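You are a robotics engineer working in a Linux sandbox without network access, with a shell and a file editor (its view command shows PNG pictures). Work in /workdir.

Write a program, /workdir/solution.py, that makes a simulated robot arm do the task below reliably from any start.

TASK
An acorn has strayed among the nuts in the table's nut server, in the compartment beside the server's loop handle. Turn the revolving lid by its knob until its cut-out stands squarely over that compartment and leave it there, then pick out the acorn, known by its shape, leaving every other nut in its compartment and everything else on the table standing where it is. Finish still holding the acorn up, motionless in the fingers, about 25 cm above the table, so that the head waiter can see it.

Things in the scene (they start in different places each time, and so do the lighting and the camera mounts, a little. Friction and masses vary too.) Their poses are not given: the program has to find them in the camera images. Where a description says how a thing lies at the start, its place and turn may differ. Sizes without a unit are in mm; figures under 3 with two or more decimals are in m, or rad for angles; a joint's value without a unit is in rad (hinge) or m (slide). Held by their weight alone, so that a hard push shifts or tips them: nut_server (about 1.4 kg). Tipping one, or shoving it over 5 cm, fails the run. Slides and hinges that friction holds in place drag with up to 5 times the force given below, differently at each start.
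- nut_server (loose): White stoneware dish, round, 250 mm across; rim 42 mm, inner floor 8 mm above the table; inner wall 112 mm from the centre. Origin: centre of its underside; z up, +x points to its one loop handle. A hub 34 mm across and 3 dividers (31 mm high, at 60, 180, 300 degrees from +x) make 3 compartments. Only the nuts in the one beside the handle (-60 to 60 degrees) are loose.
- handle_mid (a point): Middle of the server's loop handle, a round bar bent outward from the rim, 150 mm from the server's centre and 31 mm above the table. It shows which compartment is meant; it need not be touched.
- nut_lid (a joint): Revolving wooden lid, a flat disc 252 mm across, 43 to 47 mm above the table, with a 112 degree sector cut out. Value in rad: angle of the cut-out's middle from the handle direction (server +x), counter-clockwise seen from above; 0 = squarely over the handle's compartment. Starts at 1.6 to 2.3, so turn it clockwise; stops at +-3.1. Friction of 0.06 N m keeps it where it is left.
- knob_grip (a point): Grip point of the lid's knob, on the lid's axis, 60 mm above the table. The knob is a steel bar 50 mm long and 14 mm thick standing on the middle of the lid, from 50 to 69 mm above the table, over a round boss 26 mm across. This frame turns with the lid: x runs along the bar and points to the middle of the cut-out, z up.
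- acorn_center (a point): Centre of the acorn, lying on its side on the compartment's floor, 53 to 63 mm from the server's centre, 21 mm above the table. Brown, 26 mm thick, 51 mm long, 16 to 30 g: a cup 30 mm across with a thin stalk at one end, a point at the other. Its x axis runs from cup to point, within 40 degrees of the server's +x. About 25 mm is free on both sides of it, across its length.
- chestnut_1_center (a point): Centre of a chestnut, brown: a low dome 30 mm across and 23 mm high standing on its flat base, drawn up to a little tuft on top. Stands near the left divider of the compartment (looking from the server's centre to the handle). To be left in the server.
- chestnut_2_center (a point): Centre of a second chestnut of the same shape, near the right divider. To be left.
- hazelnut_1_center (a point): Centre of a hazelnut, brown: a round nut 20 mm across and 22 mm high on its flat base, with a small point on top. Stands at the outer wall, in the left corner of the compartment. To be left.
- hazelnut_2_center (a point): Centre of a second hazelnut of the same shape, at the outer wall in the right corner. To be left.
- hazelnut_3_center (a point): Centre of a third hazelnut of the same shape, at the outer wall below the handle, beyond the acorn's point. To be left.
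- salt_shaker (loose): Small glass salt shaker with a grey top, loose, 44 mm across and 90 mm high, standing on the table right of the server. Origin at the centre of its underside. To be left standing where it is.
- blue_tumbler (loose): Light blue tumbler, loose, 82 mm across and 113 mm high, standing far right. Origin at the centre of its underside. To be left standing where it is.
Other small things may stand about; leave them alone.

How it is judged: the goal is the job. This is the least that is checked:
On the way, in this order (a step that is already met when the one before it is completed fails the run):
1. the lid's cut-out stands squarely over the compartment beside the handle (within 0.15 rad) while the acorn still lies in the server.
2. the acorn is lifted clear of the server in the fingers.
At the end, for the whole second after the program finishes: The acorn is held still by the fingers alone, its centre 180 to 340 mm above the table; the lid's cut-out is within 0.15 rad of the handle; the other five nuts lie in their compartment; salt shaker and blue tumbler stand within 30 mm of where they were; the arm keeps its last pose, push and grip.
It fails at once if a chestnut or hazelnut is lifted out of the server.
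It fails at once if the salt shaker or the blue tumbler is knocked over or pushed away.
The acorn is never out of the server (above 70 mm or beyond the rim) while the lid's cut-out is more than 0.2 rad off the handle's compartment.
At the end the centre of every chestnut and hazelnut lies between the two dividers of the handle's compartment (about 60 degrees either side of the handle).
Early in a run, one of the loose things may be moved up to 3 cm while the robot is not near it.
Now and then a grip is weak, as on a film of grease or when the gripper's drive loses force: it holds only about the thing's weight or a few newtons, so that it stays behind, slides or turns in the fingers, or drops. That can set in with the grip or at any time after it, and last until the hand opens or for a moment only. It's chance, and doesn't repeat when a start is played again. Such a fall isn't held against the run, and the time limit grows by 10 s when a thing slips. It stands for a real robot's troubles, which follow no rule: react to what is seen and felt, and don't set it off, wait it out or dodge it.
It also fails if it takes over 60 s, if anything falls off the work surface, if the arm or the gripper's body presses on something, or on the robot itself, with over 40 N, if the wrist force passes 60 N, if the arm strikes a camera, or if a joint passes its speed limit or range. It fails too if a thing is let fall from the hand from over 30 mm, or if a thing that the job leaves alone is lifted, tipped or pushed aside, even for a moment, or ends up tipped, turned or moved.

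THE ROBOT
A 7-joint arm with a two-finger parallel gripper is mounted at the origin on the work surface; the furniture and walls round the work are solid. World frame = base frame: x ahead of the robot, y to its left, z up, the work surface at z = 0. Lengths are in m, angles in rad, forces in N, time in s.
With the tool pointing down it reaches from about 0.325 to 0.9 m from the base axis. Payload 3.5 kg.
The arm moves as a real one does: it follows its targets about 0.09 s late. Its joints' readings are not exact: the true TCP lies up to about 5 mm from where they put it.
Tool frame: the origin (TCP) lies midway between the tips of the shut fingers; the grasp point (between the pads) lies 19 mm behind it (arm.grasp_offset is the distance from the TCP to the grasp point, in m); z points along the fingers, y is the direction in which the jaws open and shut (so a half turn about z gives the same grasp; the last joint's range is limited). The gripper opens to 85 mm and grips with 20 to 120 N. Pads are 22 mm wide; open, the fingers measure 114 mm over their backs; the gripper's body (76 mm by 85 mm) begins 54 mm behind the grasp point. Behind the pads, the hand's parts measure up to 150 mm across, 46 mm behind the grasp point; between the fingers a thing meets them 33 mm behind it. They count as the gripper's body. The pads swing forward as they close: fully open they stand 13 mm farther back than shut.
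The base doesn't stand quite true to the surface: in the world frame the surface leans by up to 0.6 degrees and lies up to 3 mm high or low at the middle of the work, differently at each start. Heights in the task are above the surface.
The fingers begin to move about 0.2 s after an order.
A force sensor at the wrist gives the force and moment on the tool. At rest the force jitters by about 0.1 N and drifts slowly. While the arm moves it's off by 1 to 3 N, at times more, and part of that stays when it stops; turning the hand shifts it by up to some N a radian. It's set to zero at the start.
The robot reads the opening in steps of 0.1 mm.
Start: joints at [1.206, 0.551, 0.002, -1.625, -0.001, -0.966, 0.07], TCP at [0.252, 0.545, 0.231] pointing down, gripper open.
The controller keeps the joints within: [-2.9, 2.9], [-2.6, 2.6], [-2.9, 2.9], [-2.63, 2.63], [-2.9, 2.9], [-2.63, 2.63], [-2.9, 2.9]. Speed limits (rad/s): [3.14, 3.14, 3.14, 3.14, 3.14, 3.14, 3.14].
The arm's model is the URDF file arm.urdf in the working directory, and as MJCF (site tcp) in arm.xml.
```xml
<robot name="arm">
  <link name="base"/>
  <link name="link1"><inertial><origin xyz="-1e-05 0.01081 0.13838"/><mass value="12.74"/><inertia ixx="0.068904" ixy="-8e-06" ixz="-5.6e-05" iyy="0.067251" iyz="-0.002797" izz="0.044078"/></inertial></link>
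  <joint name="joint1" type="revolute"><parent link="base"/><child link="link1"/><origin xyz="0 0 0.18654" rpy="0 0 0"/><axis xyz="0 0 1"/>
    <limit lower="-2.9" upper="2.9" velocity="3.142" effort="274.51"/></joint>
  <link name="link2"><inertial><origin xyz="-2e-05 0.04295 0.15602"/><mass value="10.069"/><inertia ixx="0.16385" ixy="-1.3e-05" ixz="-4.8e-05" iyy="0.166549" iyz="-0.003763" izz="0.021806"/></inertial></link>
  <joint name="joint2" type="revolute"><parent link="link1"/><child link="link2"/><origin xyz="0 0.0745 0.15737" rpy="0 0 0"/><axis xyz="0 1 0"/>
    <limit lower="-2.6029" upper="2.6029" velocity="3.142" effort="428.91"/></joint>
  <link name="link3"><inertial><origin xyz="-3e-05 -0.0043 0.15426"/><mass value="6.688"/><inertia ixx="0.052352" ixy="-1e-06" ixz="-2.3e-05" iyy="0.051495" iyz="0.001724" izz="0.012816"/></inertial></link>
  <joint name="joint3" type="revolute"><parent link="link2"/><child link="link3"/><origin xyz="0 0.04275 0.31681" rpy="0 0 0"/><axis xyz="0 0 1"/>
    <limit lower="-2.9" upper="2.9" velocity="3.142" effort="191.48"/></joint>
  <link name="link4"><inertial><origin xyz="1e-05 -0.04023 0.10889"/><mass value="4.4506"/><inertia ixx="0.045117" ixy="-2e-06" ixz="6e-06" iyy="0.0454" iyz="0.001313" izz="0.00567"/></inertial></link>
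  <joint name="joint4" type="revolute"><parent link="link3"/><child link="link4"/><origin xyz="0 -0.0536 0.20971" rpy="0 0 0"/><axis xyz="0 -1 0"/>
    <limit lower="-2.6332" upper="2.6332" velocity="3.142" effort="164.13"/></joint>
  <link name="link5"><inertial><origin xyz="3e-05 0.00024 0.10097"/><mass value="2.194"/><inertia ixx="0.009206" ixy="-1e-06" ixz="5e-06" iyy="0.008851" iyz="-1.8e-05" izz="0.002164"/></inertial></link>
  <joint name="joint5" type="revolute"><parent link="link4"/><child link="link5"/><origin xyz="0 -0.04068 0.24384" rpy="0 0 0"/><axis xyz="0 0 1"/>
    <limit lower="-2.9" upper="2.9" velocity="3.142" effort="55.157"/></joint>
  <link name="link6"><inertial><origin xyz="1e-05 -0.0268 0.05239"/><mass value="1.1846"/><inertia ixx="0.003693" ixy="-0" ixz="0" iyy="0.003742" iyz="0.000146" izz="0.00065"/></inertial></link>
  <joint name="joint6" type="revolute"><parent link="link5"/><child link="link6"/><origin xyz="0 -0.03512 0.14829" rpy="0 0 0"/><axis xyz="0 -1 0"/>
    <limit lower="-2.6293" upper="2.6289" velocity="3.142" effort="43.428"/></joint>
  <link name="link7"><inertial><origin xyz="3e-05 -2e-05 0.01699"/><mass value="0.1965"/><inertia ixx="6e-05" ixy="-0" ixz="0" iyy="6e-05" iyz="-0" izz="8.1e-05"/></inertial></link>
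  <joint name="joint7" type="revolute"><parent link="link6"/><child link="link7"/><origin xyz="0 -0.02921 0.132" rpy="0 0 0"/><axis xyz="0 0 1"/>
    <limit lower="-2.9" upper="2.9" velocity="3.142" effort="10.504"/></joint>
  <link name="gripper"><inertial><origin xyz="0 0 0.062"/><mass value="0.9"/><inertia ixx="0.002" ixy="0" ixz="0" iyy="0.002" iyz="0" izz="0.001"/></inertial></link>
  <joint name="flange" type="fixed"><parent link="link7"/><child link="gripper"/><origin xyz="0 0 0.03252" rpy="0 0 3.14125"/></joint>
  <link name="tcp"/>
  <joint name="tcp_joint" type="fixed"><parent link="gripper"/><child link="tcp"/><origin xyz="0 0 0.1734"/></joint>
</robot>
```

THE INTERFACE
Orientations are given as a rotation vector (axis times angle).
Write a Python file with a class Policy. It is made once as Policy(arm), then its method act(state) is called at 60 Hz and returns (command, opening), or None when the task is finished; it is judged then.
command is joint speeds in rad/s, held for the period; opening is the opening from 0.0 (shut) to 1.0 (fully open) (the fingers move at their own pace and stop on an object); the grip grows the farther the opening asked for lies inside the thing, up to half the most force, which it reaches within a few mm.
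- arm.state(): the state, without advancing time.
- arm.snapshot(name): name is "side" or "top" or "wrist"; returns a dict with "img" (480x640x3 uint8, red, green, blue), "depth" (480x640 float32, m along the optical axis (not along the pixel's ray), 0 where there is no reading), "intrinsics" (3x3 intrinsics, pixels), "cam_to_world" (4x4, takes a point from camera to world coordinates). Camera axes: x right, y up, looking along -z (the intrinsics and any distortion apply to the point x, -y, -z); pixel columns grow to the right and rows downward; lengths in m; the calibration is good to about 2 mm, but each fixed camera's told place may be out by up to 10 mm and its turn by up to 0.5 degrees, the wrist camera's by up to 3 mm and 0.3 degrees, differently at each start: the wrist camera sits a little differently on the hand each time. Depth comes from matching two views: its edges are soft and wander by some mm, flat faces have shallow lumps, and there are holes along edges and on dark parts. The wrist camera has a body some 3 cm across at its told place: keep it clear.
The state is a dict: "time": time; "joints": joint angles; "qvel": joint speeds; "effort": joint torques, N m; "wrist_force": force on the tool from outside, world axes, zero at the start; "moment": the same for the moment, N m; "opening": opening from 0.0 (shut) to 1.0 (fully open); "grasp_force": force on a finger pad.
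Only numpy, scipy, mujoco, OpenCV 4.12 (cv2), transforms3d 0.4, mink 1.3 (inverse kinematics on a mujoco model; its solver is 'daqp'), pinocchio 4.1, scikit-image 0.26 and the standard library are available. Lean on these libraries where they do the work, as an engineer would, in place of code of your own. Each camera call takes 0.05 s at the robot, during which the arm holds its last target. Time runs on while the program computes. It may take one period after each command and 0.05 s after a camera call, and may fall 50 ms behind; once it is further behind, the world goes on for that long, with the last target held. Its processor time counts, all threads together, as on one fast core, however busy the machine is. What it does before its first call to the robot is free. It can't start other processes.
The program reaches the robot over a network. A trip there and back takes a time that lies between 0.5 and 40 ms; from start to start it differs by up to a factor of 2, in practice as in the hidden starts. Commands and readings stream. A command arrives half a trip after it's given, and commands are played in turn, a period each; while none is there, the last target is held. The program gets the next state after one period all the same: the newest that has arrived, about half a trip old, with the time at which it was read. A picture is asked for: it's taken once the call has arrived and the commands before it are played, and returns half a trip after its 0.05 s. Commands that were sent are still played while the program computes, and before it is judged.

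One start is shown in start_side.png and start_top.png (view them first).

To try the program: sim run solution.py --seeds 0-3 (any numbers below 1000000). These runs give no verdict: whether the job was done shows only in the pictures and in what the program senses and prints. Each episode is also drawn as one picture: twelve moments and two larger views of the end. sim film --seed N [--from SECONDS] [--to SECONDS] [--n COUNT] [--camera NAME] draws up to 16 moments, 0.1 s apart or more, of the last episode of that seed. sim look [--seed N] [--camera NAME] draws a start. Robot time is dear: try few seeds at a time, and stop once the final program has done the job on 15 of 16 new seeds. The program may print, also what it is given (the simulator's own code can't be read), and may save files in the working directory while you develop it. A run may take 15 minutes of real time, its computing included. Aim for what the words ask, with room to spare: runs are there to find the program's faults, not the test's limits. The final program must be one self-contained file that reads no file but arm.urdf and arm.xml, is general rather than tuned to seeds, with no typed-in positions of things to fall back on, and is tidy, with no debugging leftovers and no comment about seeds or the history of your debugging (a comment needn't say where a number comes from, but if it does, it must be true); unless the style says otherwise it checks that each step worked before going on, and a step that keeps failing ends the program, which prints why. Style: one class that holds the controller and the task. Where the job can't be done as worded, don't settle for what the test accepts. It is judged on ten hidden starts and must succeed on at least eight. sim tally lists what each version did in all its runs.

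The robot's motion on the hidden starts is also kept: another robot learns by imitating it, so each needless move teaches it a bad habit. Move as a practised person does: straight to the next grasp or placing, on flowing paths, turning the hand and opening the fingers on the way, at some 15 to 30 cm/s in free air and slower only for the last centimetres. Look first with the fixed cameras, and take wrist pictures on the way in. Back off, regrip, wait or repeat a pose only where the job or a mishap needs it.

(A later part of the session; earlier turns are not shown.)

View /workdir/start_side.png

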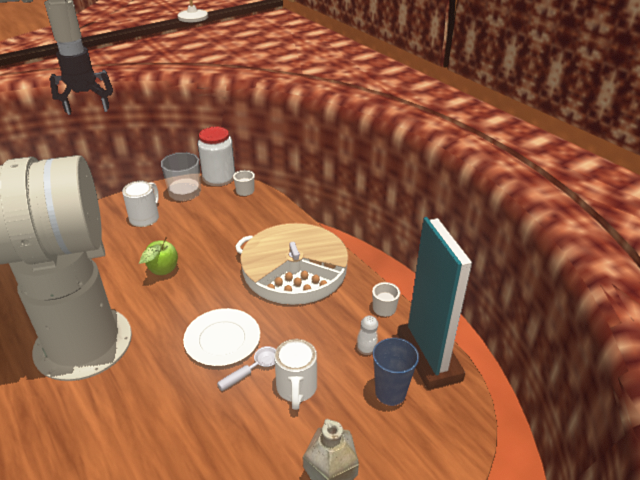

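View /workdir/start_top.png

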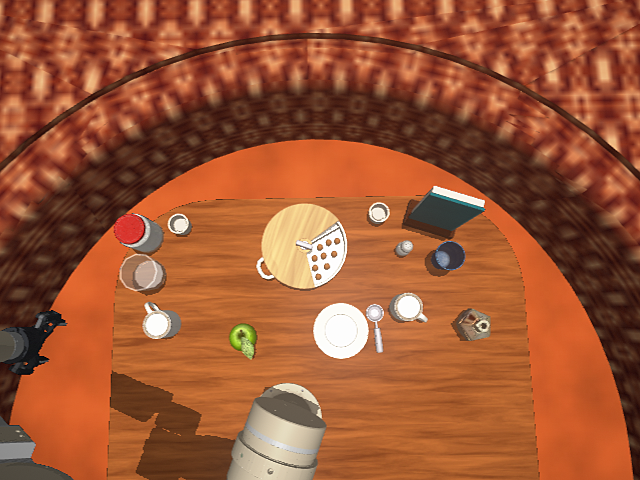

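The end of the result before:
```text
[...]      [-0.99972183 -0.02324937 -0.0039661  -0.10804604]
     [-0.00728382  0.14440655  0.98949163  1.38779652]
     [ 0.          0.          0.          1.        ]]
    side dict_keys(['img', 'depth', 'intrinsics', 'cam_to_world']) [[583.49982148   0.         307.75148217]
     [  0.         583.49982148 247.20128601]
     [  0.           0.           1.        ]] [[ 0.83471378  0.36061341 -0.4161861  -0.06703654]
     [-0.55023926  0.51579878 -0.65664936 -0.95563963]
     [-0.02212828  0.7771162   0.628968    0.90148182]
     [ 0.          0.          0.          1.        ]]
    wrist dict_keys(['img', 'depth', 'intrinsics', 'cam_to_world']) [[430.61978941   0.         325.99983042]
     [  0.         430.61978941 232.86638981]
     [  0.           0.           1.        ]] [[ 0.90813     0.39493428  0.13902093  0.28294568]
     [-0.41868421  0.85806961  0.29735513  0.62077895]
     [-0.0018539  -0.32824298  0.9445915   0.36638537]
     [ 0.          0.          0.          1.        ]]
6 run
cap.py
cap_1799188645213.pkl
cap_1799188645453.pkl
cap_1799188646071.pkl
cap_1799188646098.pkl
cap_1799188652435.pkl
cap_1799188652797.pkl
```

```bash
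cd /workdir/dev; cat > v.py <<'E'
import pickle,glob,numpy as np,cv2,mujoco
np.set_printoptions(precision=4,suppress=True)
def cloud(s):
    K=s['intrinsics'];d=s['depth'];v,u=np.mgrid[:480,:640]
    P=np.stack([(u-K[0,2])/K[0,0]*d,-(v-K[1,2])/K[1,1]*d,-d],-1)
    T=s['cam_to_world'];return P@T[:3,:3].T+T[:3,3]
if __name__=='__main__':
  rows=[]
  m=mujoco.MjModel.from_xml_path('../arm.xml');D=mujoco.MjData(m)
  for f in sorted(glob.glob('cap_*.pkl')):
    d=pickle.load(open(f,'rb'));r=[]
    for n,(u,v) in (('top',(305,245)),('side',(295,265))):
        s=d[n];P=cloud(s)
        z=cv2.applyColorMap(np.clip((P[...,2]+.02)/.1*255,0,255).astype('u1'),cv2.COLORMAP_TURBO);z[s['depth']==0]=0
        for im in (s['img'],z): r.append(cv2.resize(im[v-70:v+70,u-90:u+90],None,fx=2.5,fy=2.5,interpolation=cv2.INTER_CUBIC))
    rows.append(np.hstack(r))
    D.qpos[:]=d['state']['joints'];mujoco.mj_kinematics(m,D);T=np.eye(4);T[:3,:3]=D.site_xmat[0].reshape(3,3);T[:3,3]=D.site_xpos[0]
    print(f,d['top']['cam_to_world'][:3,3])
  print(T,np.linalg.inv(T)@d['wrist']['cam_to_world'])
  cv2.imwrite('a.png',np.vstack(rows[:3])[...,::-1]);cv2.imwrite('b.png',np.vstack(rows[3:])[...,::-1])
E
python3 v.py
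```

View /workdir/dev/a.png

View /workdir/dev/b.png

View /workdir/pics/look_2.png

```text
cap_1799188645213.pkl [ 0.3291 -0.0917  1.373 ]
cap_1799188645453.pkl [ 0.335  -0.0925  1.3638]
cap_1799188646071.pkl [ 0.311  -0.1123  1.395 ]
cap_1799188646098.pkl [ 0.3145 -0.1068  1.3859]
cap_1799188652435.pkl [ 0.3026 -0.108   1.3878]
cap_1799188652797.pkl [ 0.3347 -0.0932  1.3614]
[[ 0.4187  0.9081 -0.0048  0.2501]
 [ 0.9081 -0.4187 -0.0076  0.5443]
 [-0.0089 -0.0012 -1.      0.2258]
 [ 0.      0.      0.      1.    ]] [[ 0.0001  0.9475  0.3199  0.0819]
 [ 1.     -0.0003  0.0006 -0.0024]
 [ 0.0006  0.3199 -0.9475 -0.1413]
 [ 0.      0.      0.      1.    ]]
```

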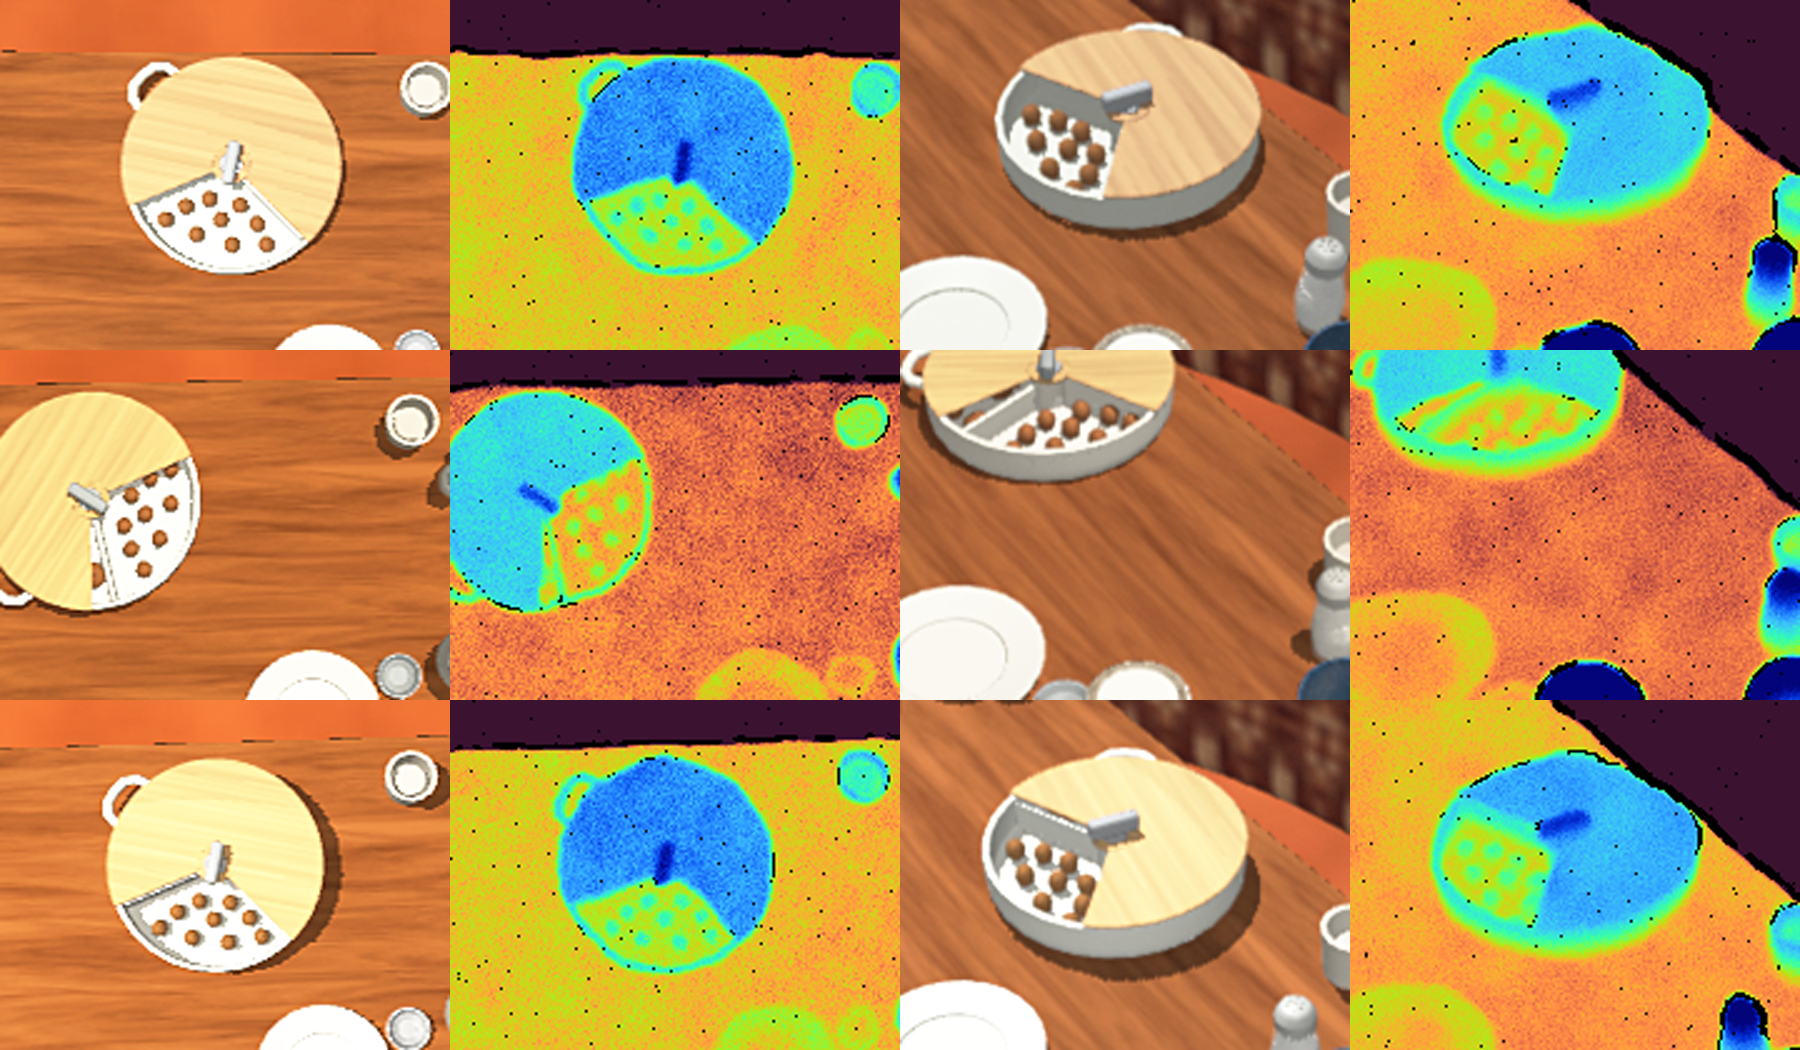

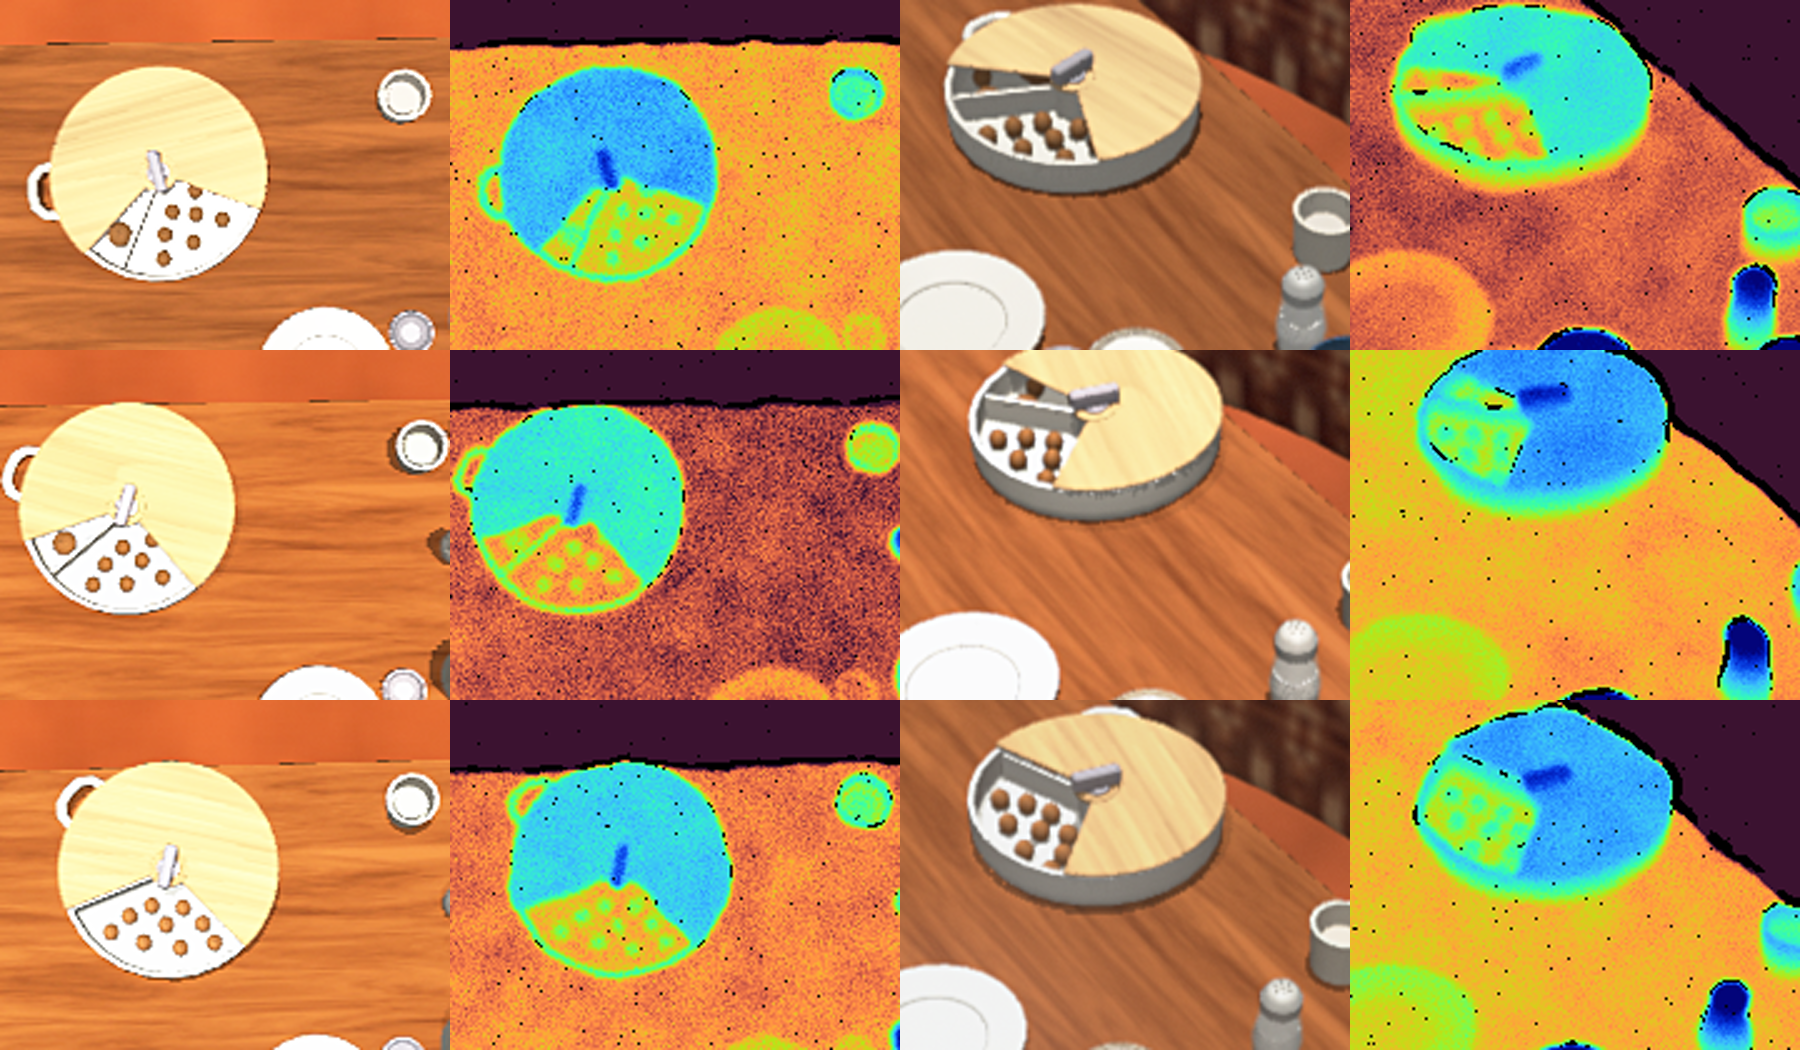

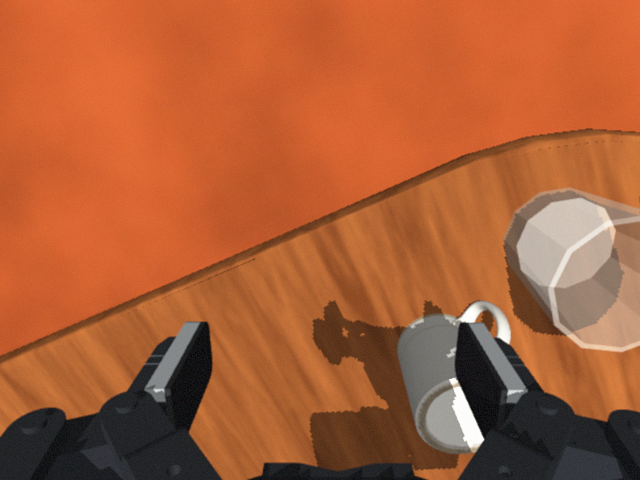

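```bash
cd /workdir/dev; cat > p1.py <<'E'
import numpy as np, cv2, mujoco, mink, pickle, time
DT=1/60
def wrap(a): return (a+np.pi)%(2*np.pi)-np.pi
def cloud(s):
    K=s['intrinsics'];d=s['depth'];v,u=np.mgrid[:480,:640]
    P=np.stack([(u-K[0,2])/K[0,0]*d,-(v-K[1,2])/K[1,1]*d,-d],-1)
    T=s['cam_to_world'];return P@T[:3,:3].T+T[:3,3]
def coarse(s):
    P=cloud(s);Q=P[::4,::4].reshape(-1,3);Q=Q[(Q[:,0]>.15)&(Q[:,0]<.9)&(abs(Q[:,1])<.5)]
    A=np.c_[Q[:,:2],np.ones(len(Q))];c=np.zeros(3)
    for tol in(.025,.012,.006):
        k=abs(Q[:,2]-A@c)<tol;c=np.linalg.lstsq(A[k],Q[k,2],rcond=None)[0]
    h=P[...,2]-P[...,:2]@c[:2]-c[2]
    m=((h>.037)&(h<.08)).astype('u1');m=cv2.morphologyEx(cv2.medianBlur(m,3),cv2.MORPH_OPEN,np.ones((5,5)))
    n,l,st,_=cv2.connectedComponentsWithStats(m);i=1+np.argmax(st[1:,4]*[abs(np.median(np.hypot(*P[l==j][:,:2].T))-.55)<.25 for j in range(1,n)])
    X=P[(l==i)&(s['depth']>0)][:,:2];ce,r=cv2.minEnclosingCircle((X*1000).astype('f4'));ce=np.array(ce)/1000
    d=ce-X.mean(0);return ce,np.arctan2(d[1],d[0]),r
class Policy:
    def __init__(s,arm):
        s.arm=arm;s.m=mujoco.MjModel.from_xml_path('arm.xml');s.c=mink.Configuration(s.m)
        s.ft=mink.FrameTask('tcp','site',1.,.5);s.pt=mink.PostureTask(s.m,[0,0,.01,0,0,0,0],gain=.05)
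        s.lim=[mink.ConfigurationLimit(s.m)]
        s.st=arm.state();s.c.update(s.st['joints']);s.pt.set_target(np.zeros(7))
        T=s.c.get_transform_frame_to_world('tcp','site').as_matrix();s.ref=np.r_[T[:3,3],np.arctan2(T[1,0],T[0,0])]
        s.op=1.;s.g=s.task();s.shots=[];s.log=[]
    def go(s,g,T):
        a=s.ref.copy();n=int(T/DT)
        for i in range(1,n+1):
            u=i/n;s.ref=a+(np.array(g)-a)*u**3*(10-15*u+6*u*u);yield
    def snap(s,n):
        d=s.arm.snapshot(n);d['state']=s.arm.state();d['name']=n;d['qc']=s.c.q;s.shots.append(d);return d
    def task(s):
        ce,a,r=coarse(s.snap('top'));s.snap('wrist');print(ce,a,r);y=wrap(a-np.pi);s.op=.5
        for i,_ in enumerate(s.go([*ce,.17,y],2.5)):
            if i==130:s.snap('wrist')
            yield
        yield from s.go(s.ref,.3);s.snap('wrist');s.snap('top');s.snap('side');print(s.st['joints']-s.c.q)
        yield from s.go([*ce,.10,y],.7)
        yield from s.go(s.ref,.3);s.snap('wrist');print(s.st['joints']-s.c.q,s.c.q)
        pickle.dump((s.shots,s.log),open('/workdir/dev/p1_%d.pkl'%(s.shots[0]['cam_to_world'][0,3]*1e4),'wb'))
    def act(s,st):
        s.st=st
        if next(s.g,1):return None
        c,n=np.cos(s.ref[3]),np.sin(s.ref[3])
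        s.ft.set_target(mink.SE3.from_rotation_and_translation(mink.SO3.from_matrix(np.array([[c,n,0],[n,-c,0],[0,0,-1.]])),s.ref[:3]))
        v=mink.solve_ik(s.c,[s.ft,s.pt],DT,'daqp',damping=1e-4,limits=s.lim);s.c.integrate_inplace(v,DT);s.log.append((st,s.c.q))
        return v,s.op
E
cd ..; sim run dev/p1.py --seeds 0-2; cd dev; cat > v2.py <<'E'
from v import *
rows=[]
for f in sorted(glob.glob('p1_*.pkl')):
    S,L=pickle.load(open(f,'rb'));s=S[3];P=cloud(s)
    z=cv2.applyColorMap(np.clip((P[...,2]+.02)/.1*255,0,255).astype('u1'),cv2.COLORMAP_TURBO);z[s['depth']==0]=0
    rows.append(np.hstack([s['img'],z,S[6]['img']]))
rows.append(np.hstack([S[4]['img'],S[5]['img'],S[2]['img']]))
cv2.imwrite('a.png',np.vstack(rows)[...,::-1])
E
python3 v2.py
```

View /workdir/dev/a.png

```text
seed 0: ran (5.53 s, 0.06 s of it while the program computed)
  peaks (forces smoothed over 0.04 s; joint_speed as a share of its limit): {'wrist_N': 1.68, 'joint_speed': 0.32}
  printed:
    [ 0.5172088  -0.04789737] 2.847846874646777 127.70812225341797
    [ 0.00464837  0.00154854 -0.00734246  0.00215101  0.0034036  -0.00142515
     -0.0041958 ]
    [ 0.00159156 -0.0006039  -0.00364619  0.00119522  0.00092811 -0.00043337
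     -0.00203473] [ 0.01398429  0.63844676 -0.03819349 -1.93773296  0.04243686 -0.56616971
      0.24157573]
seed 1: ran (5.47 s)
  peaks (forces smoothed over 0.04 s; joint_speed as a share of its limit): {'wrist_N': 1.21, 'joint_speed': 0.24}
  printed:
    [0.49479675 0.10329838] -2.1529186041033794 126.16786193847656
    [ 1.48289143e-03  1.01531805e-03 -2.94194575e-03  1.22688852e-03
     -1.49955236e-04  3.14968805e-05 -1.20066522e-03]
    [ 0.0004304  -0.00105977 -0.00216214  0.00066551 -0.00072171 -0.00015076
     -0.00048742] [ 0.29408503  0.61518094 -0.00895742 -1.98713103  0.01006623 -0.53932193
     -0.7101992 ]
seed 2: ran (5.47 s)
  peaks (forces smoothed over 0.04 s; joint_speed as a share of its limit): {'wrist_N': 1.62, 'joint_speed': 0.31}
  printed:
    [ 0.50013058 -0.03957404] 2.922339945696887 125.60348510742188
    [ 0.00468279  0.00153769 -0.00726623  0.00749117  0.00330481 -0.00142561
     -0.00414689]
    [ 0.00159262 -0.00067152 -0.00357123  0.00655316  0.00089722 -0.00046259
     -0.00200609] [ 0.03009214  0.61915596 -0.03750082 -1.98559879  0.04250697 -0.53756766
      0.18262559]
seed 0 drawn, picture: /workdir/pics/film_9_0.png
seed 1 drawn, picture: /workdir/pics/film_9_1.png
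seed 2 drawn, picture: /workdir/pics/film_9_2.png
3 run
```

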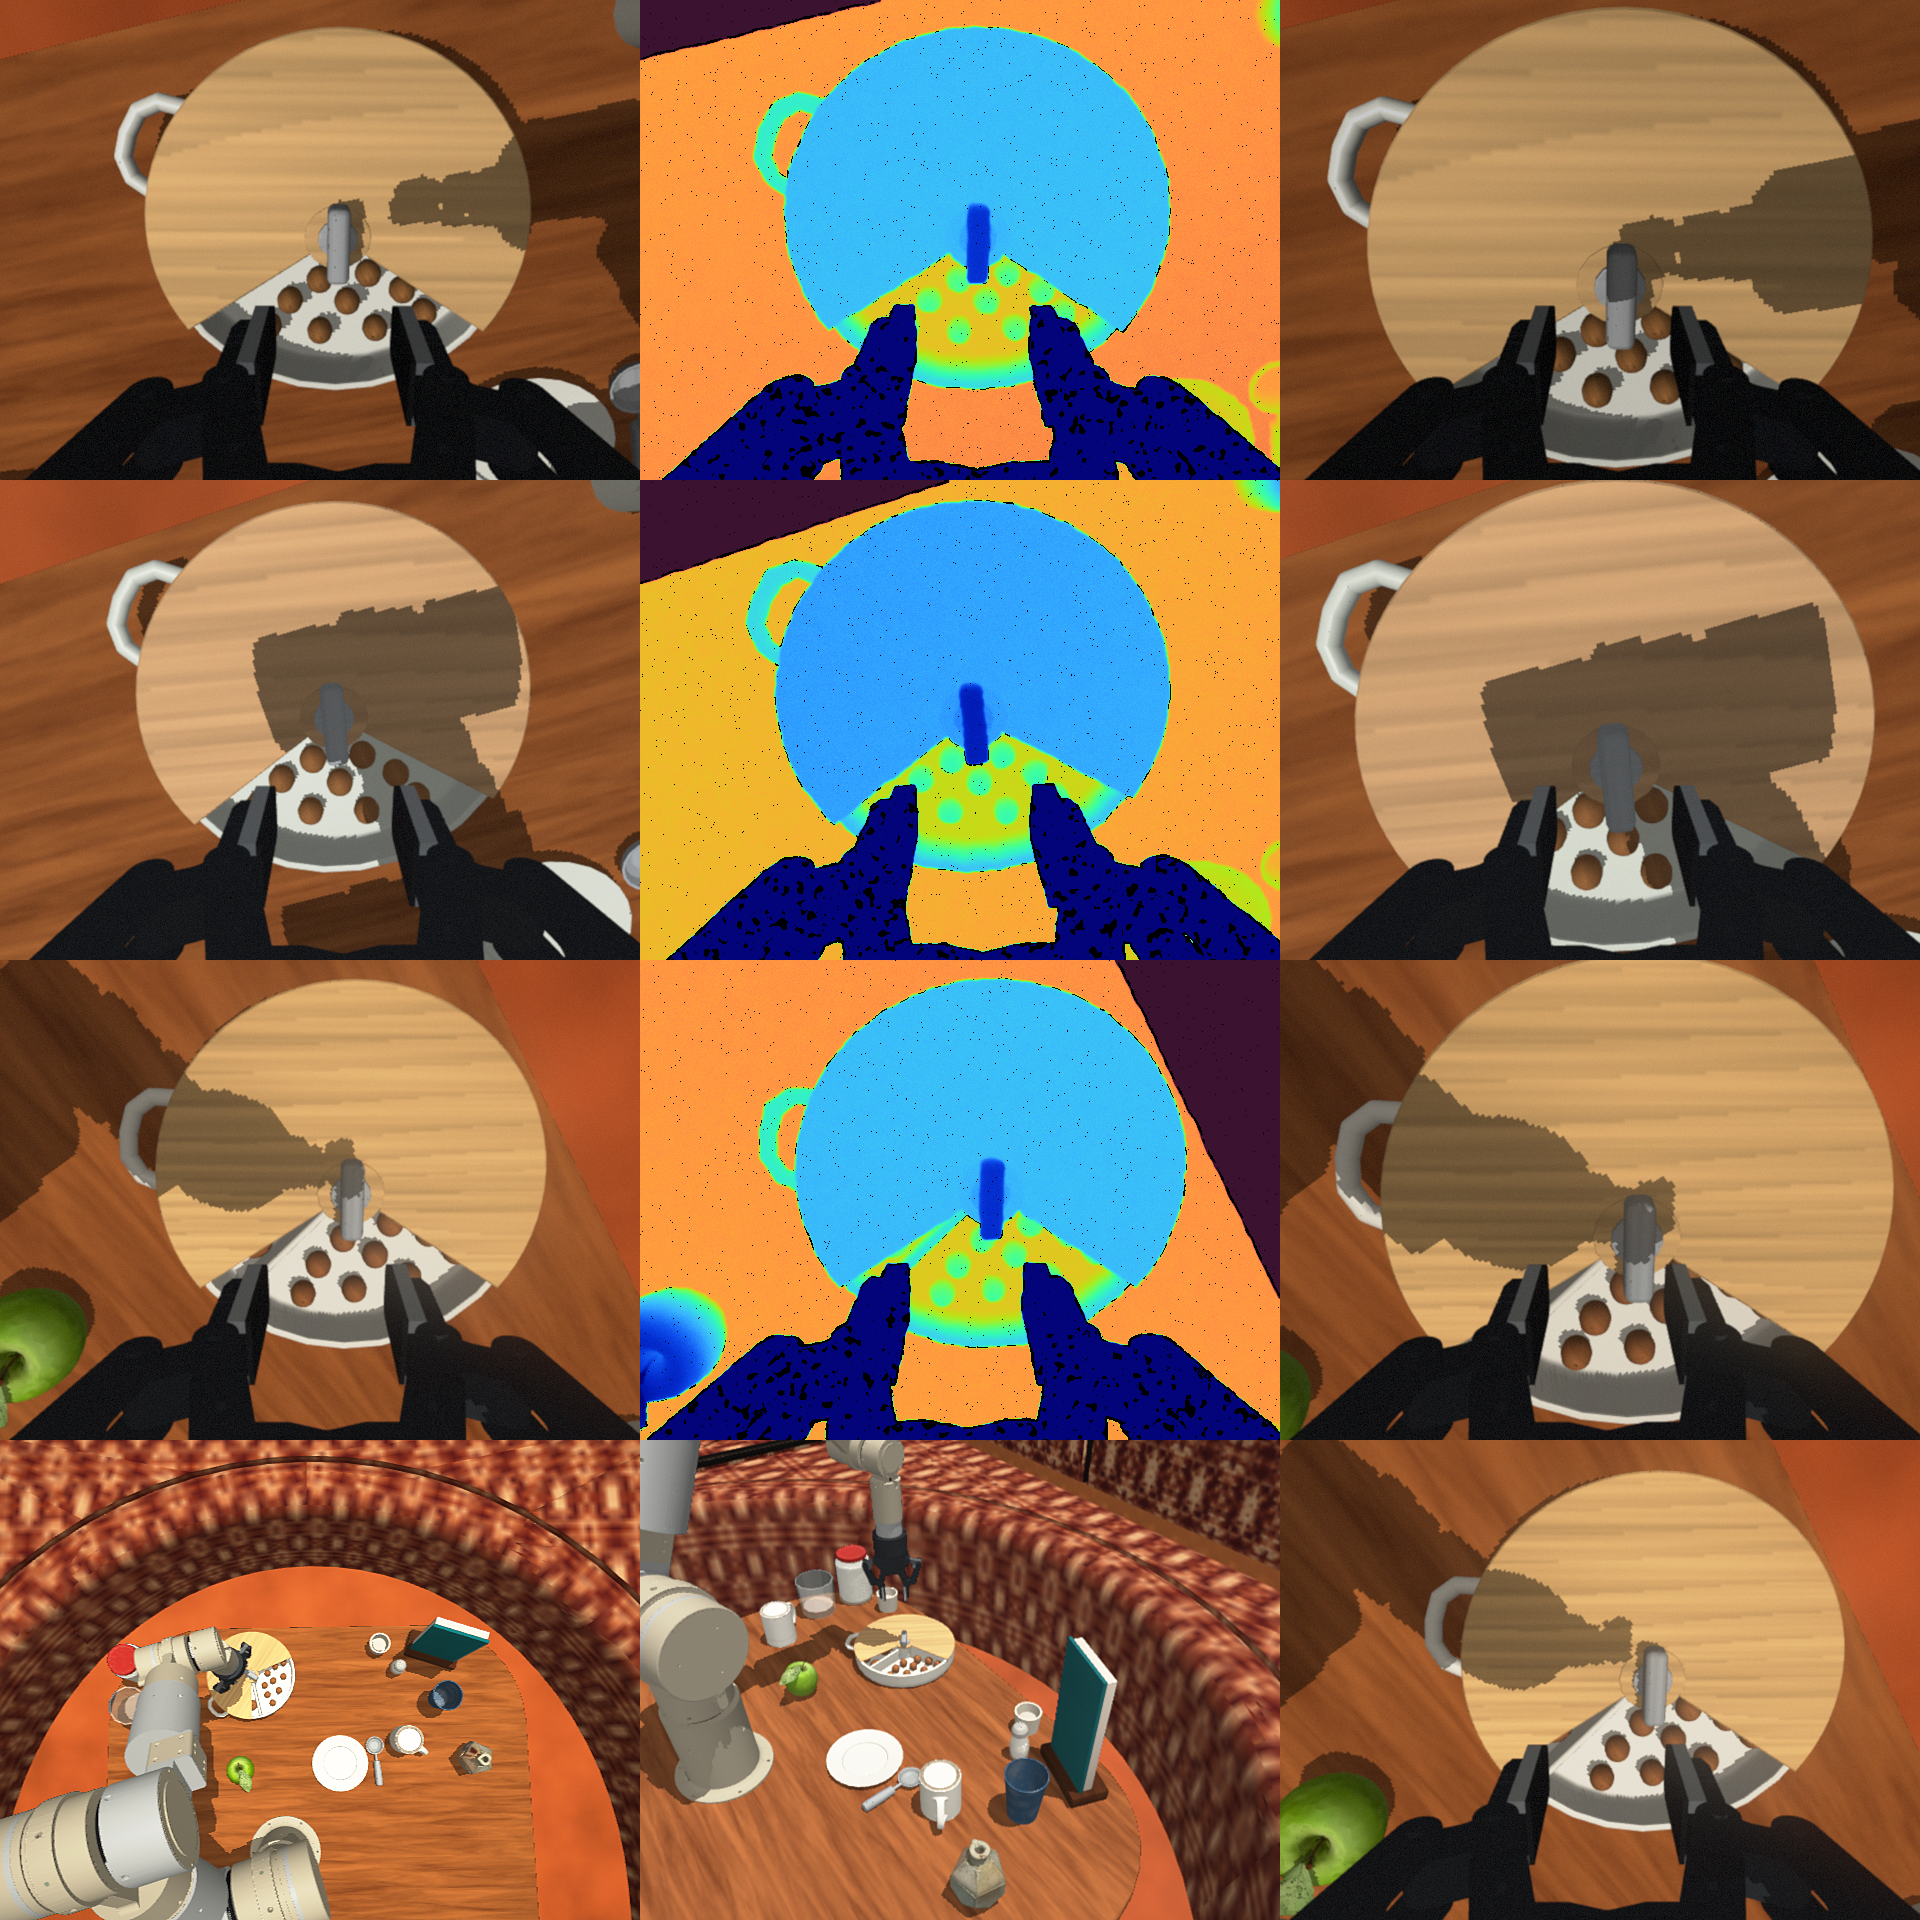

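```bash
cd /workdir/dev; cat > v3.py <<'E'
from v import *
from scipy.optimize import least_squares
m=mujoco.MjModel.from_xml_path('../arm.xml');D=mujoco.MjData(m)
def fk(q):
    D.qpos[:]=q;mujoco.mj_kinematics(m,D);T=np.eye(4);T[:3,:3]=D.site_xmat[0].reshape(3,3);T[:3,3]=D.site_xpos[0];return T
if __name__=='__main__':
  for f in sorted(glob.glob('p1_*.pkl')):
    S,L=pickle.load(open(f,'rb'));print(f)
    X=np.linalg.inv(fk(S[1]['state']['joints']))@S[1]['cam_to_world']
    for i in (1,2,3,6):
        s=S[i];print(' he',(np.linalg.inv(fk(s['state']['joints']))@s['cam_to_world'])[:3,3],s['state']['opening'])
        F=cloud(dict(s,cam_to_world=X))[(s['depth']>0)&(s['depth']<.175)]*1000
        o=[]
        for sg in(1,-1):
            G=F[F[:,1]*sg>0];zt=np.percentile(G[:,2],99.7);H=G[(G[:,2]>zt-25)&(G[:,2]<zt-5)];xf=np.percentile(H[:,0],85);I=H[abs(H[:,0]-xf+11)<6];I=I[I[:,1]*sg<np.percentile(I[:,1]*sg,10)+4]
            o.append([xf,np.median(I[:,1]),zt])
        print('   fing',np.round(o,1).tolist())
        if i==1:continue
        P=cloud(s);ok=s['depth']>0;z=P[...,2]
        k=ok&(abs(z-.047)<.012)
        for t in(.004,.002,.002):
            Q=P[k];c=np.linalg.lstsq(np.c_[Q[:,:2],np.ones(len(Q))],Q[:,2],rcond=None)[0];h=z-P[...,:2]@c[:2]-c[2];k=ok&(abs(h)<t)
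        K=P[ok&(h>.017)&(h<.026)];K=K[np.hypot(*(K[:,:2]-np.median(K[:,:2],0)).T)<.035];e=np.linalg.eigh(np.cov(K[:,:2].T))[1][:,1]
        mm=cv2.medianBlur(k.astype('u1'),5);C=max(cv2.findContours(mm,0,1)[0],key=cv2.contourArea)[:,0];C=C[k[C[:,1],C[:,0]]];E=P[C[:,1],C[:,0],:2];c0=K[:,:2].mean(0)
        r=np.hypot(*(E-c0).T);R=least_squares(lambda p:np.hypot(*(E[r>.119]-p[:2]).T)-p[2],[*c0,.126],loss='cauchy',f_scale=.0007)
        print('   plane',c[:2],c@[*c0,1],'table',np.median(h[ok&(abs(h+.047)<.005)]).round(4),'knob',K.mean(0),np.arctan(e[1]/e[0]).round(3),'circ',R.x,np.median(abs(R.fun)).round(4))
    for st,q in L[::12]: print(round(st['time'],2),((fk(st['joints'])-fk(q))[:3,3]*1000).round(1),st['wrist_force'].round(1),round(st['opening'],3)) if f.endswith('3290.pkl') else 0
E
python3 v3.py
```

```text
p1_3110.pkl
 he [ 0.0819 -0.0022 -0.1414] 0.9998126463700234
   fing [[8.1, 42.9, -3.9], [8.6, -42.6, -6.3]]
 he [ 0.0781 -0.009  -0.1421] 0.5005152224824355
   fing [[8.4, 21.5, 1.5], [8.5, -21.4, 1.3]]
   plane [0.0064 0.002 ] 0.04616855421071655 table -0.047 knob [ 0.4942 -0.0426  0.0674] -0.23 circ [ 0.4925 -0.0428  0.1241] 0.0003
 he [ 0.0818 -0.0024 -0.1414] 0.5005152224824355
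   fing [[8.4, 21.5, 0.2], [8.5, -21.3, 0.4]]
   plane [0.0062 0.002 ] 0.04604983605333607 table -0.047 knob [ 0.4946 -0.0432  0.0673] -0.235 circ [ 0.4924 -0.0427  0.1243] 0.0003
 he [ 0.082  -0.0023 -0.1415] 0.5005152224824355
   fing [[8.4, 21.5, 1.4], [8.6, -21.3, 0.9]]
   plane [0.0061 0.0029] 0.0458472493338464 table -0.047 knob [ 0.4945 -0.0427  0.0671] -0.219 circ [ 0.4922 -0.0421  0.1246] 0.0003
p1_3290.pkl
 he [ 0.0819 -0.0024 -0.1414] 0.9998126463700234
   fing [[9.1, 43.3, -2.3], [9.0, -42.3, -6.8]]
 he [ 0.0775 -0.0088 -0.1421] 0.5005152224824355
   fing [[9.1, 21.8, 0.5], [9.3, -20.8, 0.4]]
   plane [0.0049 0.0074] 0.05021438460893672 table -0.0471 knob [ 0.5098 -0.0484  0.0715] -0.212 circ [ 0.5079 -0.0482  0.1245] 0.0004
 he [ 0.0818 -0.0024 -0.1414] 0.5005152224824355
   fing [[9.2, 21.7, 0.2], [9.3, -20.9, -1.6]]
   plane [0.0052 0.0073] 0.050192584642755285 table -0.047 knob [ 0.5095 -0.0489  0.0715] -0.202 circ [ 0.5082 -0.0483  0.1244] 0.0003
 he [ 0.082  -0.0023 -0.1416] 0.5005152224824355
Traceback (most recent call last):
  File "/workdir/dev/v3.py", line 15, in <module>
    G=F[F[:,1]*sg>0];zt=np.percentile(G[:,2],99.7);H=G[(G[:,2]>zt-25)&(G[:,2]<zt-5)];xf=np.percentile(H[:,0],85);I=H[abs(H[:,0]-xf+11)<6];I=I[I[:,1]*sg<np.percentile(I[:,1]*sg,10)+4]
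                                                                                        ~~~~~~~~~~~~~^^^^^^^^^^^
IndexError: index -1 is out of bounds for axis 0 with size 0
```

```bash
cd /workdir/dev; sed -i "s/(s\['depth'\]<.175)\]/(s['depth']<.175)\&(s['img'].max(2)<45)]/; s/G=F\[F\[:,1\]\*sg>0\]/G=F[(F[:,1]*sg>0)\&(F[:,2]<8)]/" v3.py; python3 v3.py
python3 - <<'E'
from v import *
r=[]
for f in sorted(glob.glob('p1_*.pkl')):
    S,L=pickle.load(open(f,'rb'));s=S[3]
    z=cv2.applyColorMap(np.clip((s['depth']-.11)/.07*255,0,255).astype('u1'),cv2.COLORMAP_TURBO)
    r.append(np.hstack([cv2.resize(i[290:440,210:460],None,fx=3,fy=3,interpolation=0) for i in (cv2.convertScaleAbs(s['img'],alpha=2.5),z)]))
cv2.imwrite('a.png',np.vstack(r)[...,::-1])
E
```

View /workdir/dev/a.png

```text
p1_3110.pkl
 he [ 0.0819 -0.0022 -0.1414] 0.9998126463700234
   fing [[7.4, 42.7, -10.0], [6.5, -42.6, -11.0]]
 he [ 0.0781 -0.009  -0.1421] 0.5005152224824355
   fing [[6.3, 21.4, -3.1], [6.8, -21.4, -4.1]]
   plane [0.0064 0.002 ] 0.04616855421071655 table -0.047 knob [ 0.4942 -0.0426  0.0674] -0.23 circ [ 0.4925 -0.0428  0.1241] 0.0003
 he [ 0.0818 -0.0024 -0.1414] 0.5005152224824355
   fing [[6.9, 21.4, -3.1], [6.8, -21.4, -3.7]]
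   plane [0.0062 0.002 ] 0.04604983605333607 table -0.047 knob [ 0.4946 -0.0432  0.0673] -0.235 circ [ 0.4924 -0.0427  0.1243] 0.0003
 he [ 0.082  -0.0023 -0.1415] 0.5005152224824355
   fing [[5.9, 21.5, -4.6], [7.8, -21.3, -4.4]]
   plane [0.0061 0.0029] 0.0458472493338464 table -0.047 knob [ 0.4945 -0.0427  0.0671] -0.219 circ [ 0.4922 -0.0421  0.1246] 0.0003
p1_3290.pkl
 he [ 0.0819 -0.0024 -0.1414] 0.9998126463700234
   fing [[7.3, 43.2, -12.8], [6.7, -42.3, -12.0]]
 he [ 0.0775 -0.0088 -0.1421] 0.5005152224824355
   fing [[7.6, 21.9, -3.2], [8.5, -20.8, -5.9]]
   plane [0.0049 0.0074] 0.05021438460893672 table -0.0471 knob [ 0.5098 -0.0484  0.0715] -0.212 circ [ 0.5079 -0.0482  0.1245] 0.0004
 he [ 0.0818 -0.0024 -0.1414] 0.5005152224824355
   fing [[8.1, 21.8, -4.8], [8.0, -20.9, -5.0]]
   plane [0.0052 0.0073] 0.050192584642755285 table -0.047 knob [ 0.5095 -0.0489  0.0715] -0.202 circ [ 0.5082 -0.0483  0.1244] 0.0003
 he [ 0.082  -0.0023 -0.1416] 0.5005152224824355
   fing [[8.1, 21.8, -4.8], [7.8, -20.9, -5.2]]
   plane [0.0049 0.0083] 0.05009940103850012 table -0.0471 knob [ 0.5102 -0.0489  0.0714] -0.198 circ [ 0.5079 -0.0482  0.1246] 0.0003
0.0 [-0.  0. -0.] [0. 0. 0.] 1.0
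0.37 [-1.2  3.2  0.6] [-0.6  0.4  0.2] 1.0
0.57 [-4.7 11.5  1.3] [-0.4  1.2 -0.9] 0.692
0.77 [-9.1 21.6  2.6] [-1.6  0.6  1.1] 0.501
0.97 [-13.7  32.1   4.3] [-1.2  0.2 -0.7] 0.501
1.17 [-17.3  40.1   5.7] [ 0.2  0.4 -0.6] 0.501
1.37 [-19.2  44.2   6.6] [-0.1  1.9 -0.8] 0.501
1.57 [-19.1  43.6   6.9] [-0.5 -0.  -0.1] 0.501
1.77 [-17.9  38.    6.3] [-0.2  0.8 -0.9] 0.501
1.97 [-13.7  28.5   5.1] [ 1.6 -1.5 -0.3] 0.501
2.17 [-9.4 17.1  3.6] [ 0.2 -1.  -0.4] 0.501
2.42 [-2.7  1.   1.6] [ 1.5 -2.2 -0.1] 0.501
2.62 [-1.2  0.5  1.1] [ 0.6 -1.2 -0.2] 0.501
2.82 [ 0.  -0.7  0.1] [ 0.4 -0.6 -0.2] 0.501
3.02 [-0.3 -0.8  0.3] [ 0.4 -0.7  0. ] 0.501
3.38 [ 0.7 -1.1 10.9] [ 0.1 -0.9  0.6] 0.501
3.58 [ 0.6 -1.  19.8] [ 0.5 -0.9  0.1] 0.501
3.77 [-1.3 -0.9  6.1] [ 0.5 -1.1 -0.6] 0.501
3.98 [-0.3 -1.2 -0.4] [ 0.4 -0.7 -0.1] 0.501
p1_3349.pkl
 he [ 0.0819 -0.0022 -0.1414] 0.9998126463700234
   fing [[14.8, 5.6, -54.8], [7.5, -45.1, -12.0]]
 he [ 0.084  -0.007  -0.1421] 0.5005152224824355
   fing [[8.3, 19.0, -9.3], [7.8, -23.8, -4.4]]
   plane [-0.0046 -0.0023] 0.047545514966296276 table -0.0471 knob [0.2475 0.1194 0.069 ] 1.21 circ [ 0.017  -0.1925  0.558 ] 0.059
 he [ 0.082  -0.0023 -0.1414] 0.5005152224824355
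   fing [[7.9, 19.1, -10.2], [7.7, -23.8, -5.5]]
   plane [-0.0044 -0.0024] 0.04746983764322518 table -0.0471 knob [0.25   0.1127 0.0683] 0.907 circ [-0.269  -0.3206  0.8711] 0.0587
 he [ 0.0819 -0.0022 -0.1415] 0.5005152224824355
   fing [[9.0, 19.0, -8.3], [8.0, -23.7, -4.6]]
   plane [-0.0049 -0.0018] 0.046304252477105554 table -0.0471 knob [0.5034 0.0921 0.0676] 0.989 circ [0.502  0.0895 0.1248] 0.0004
```

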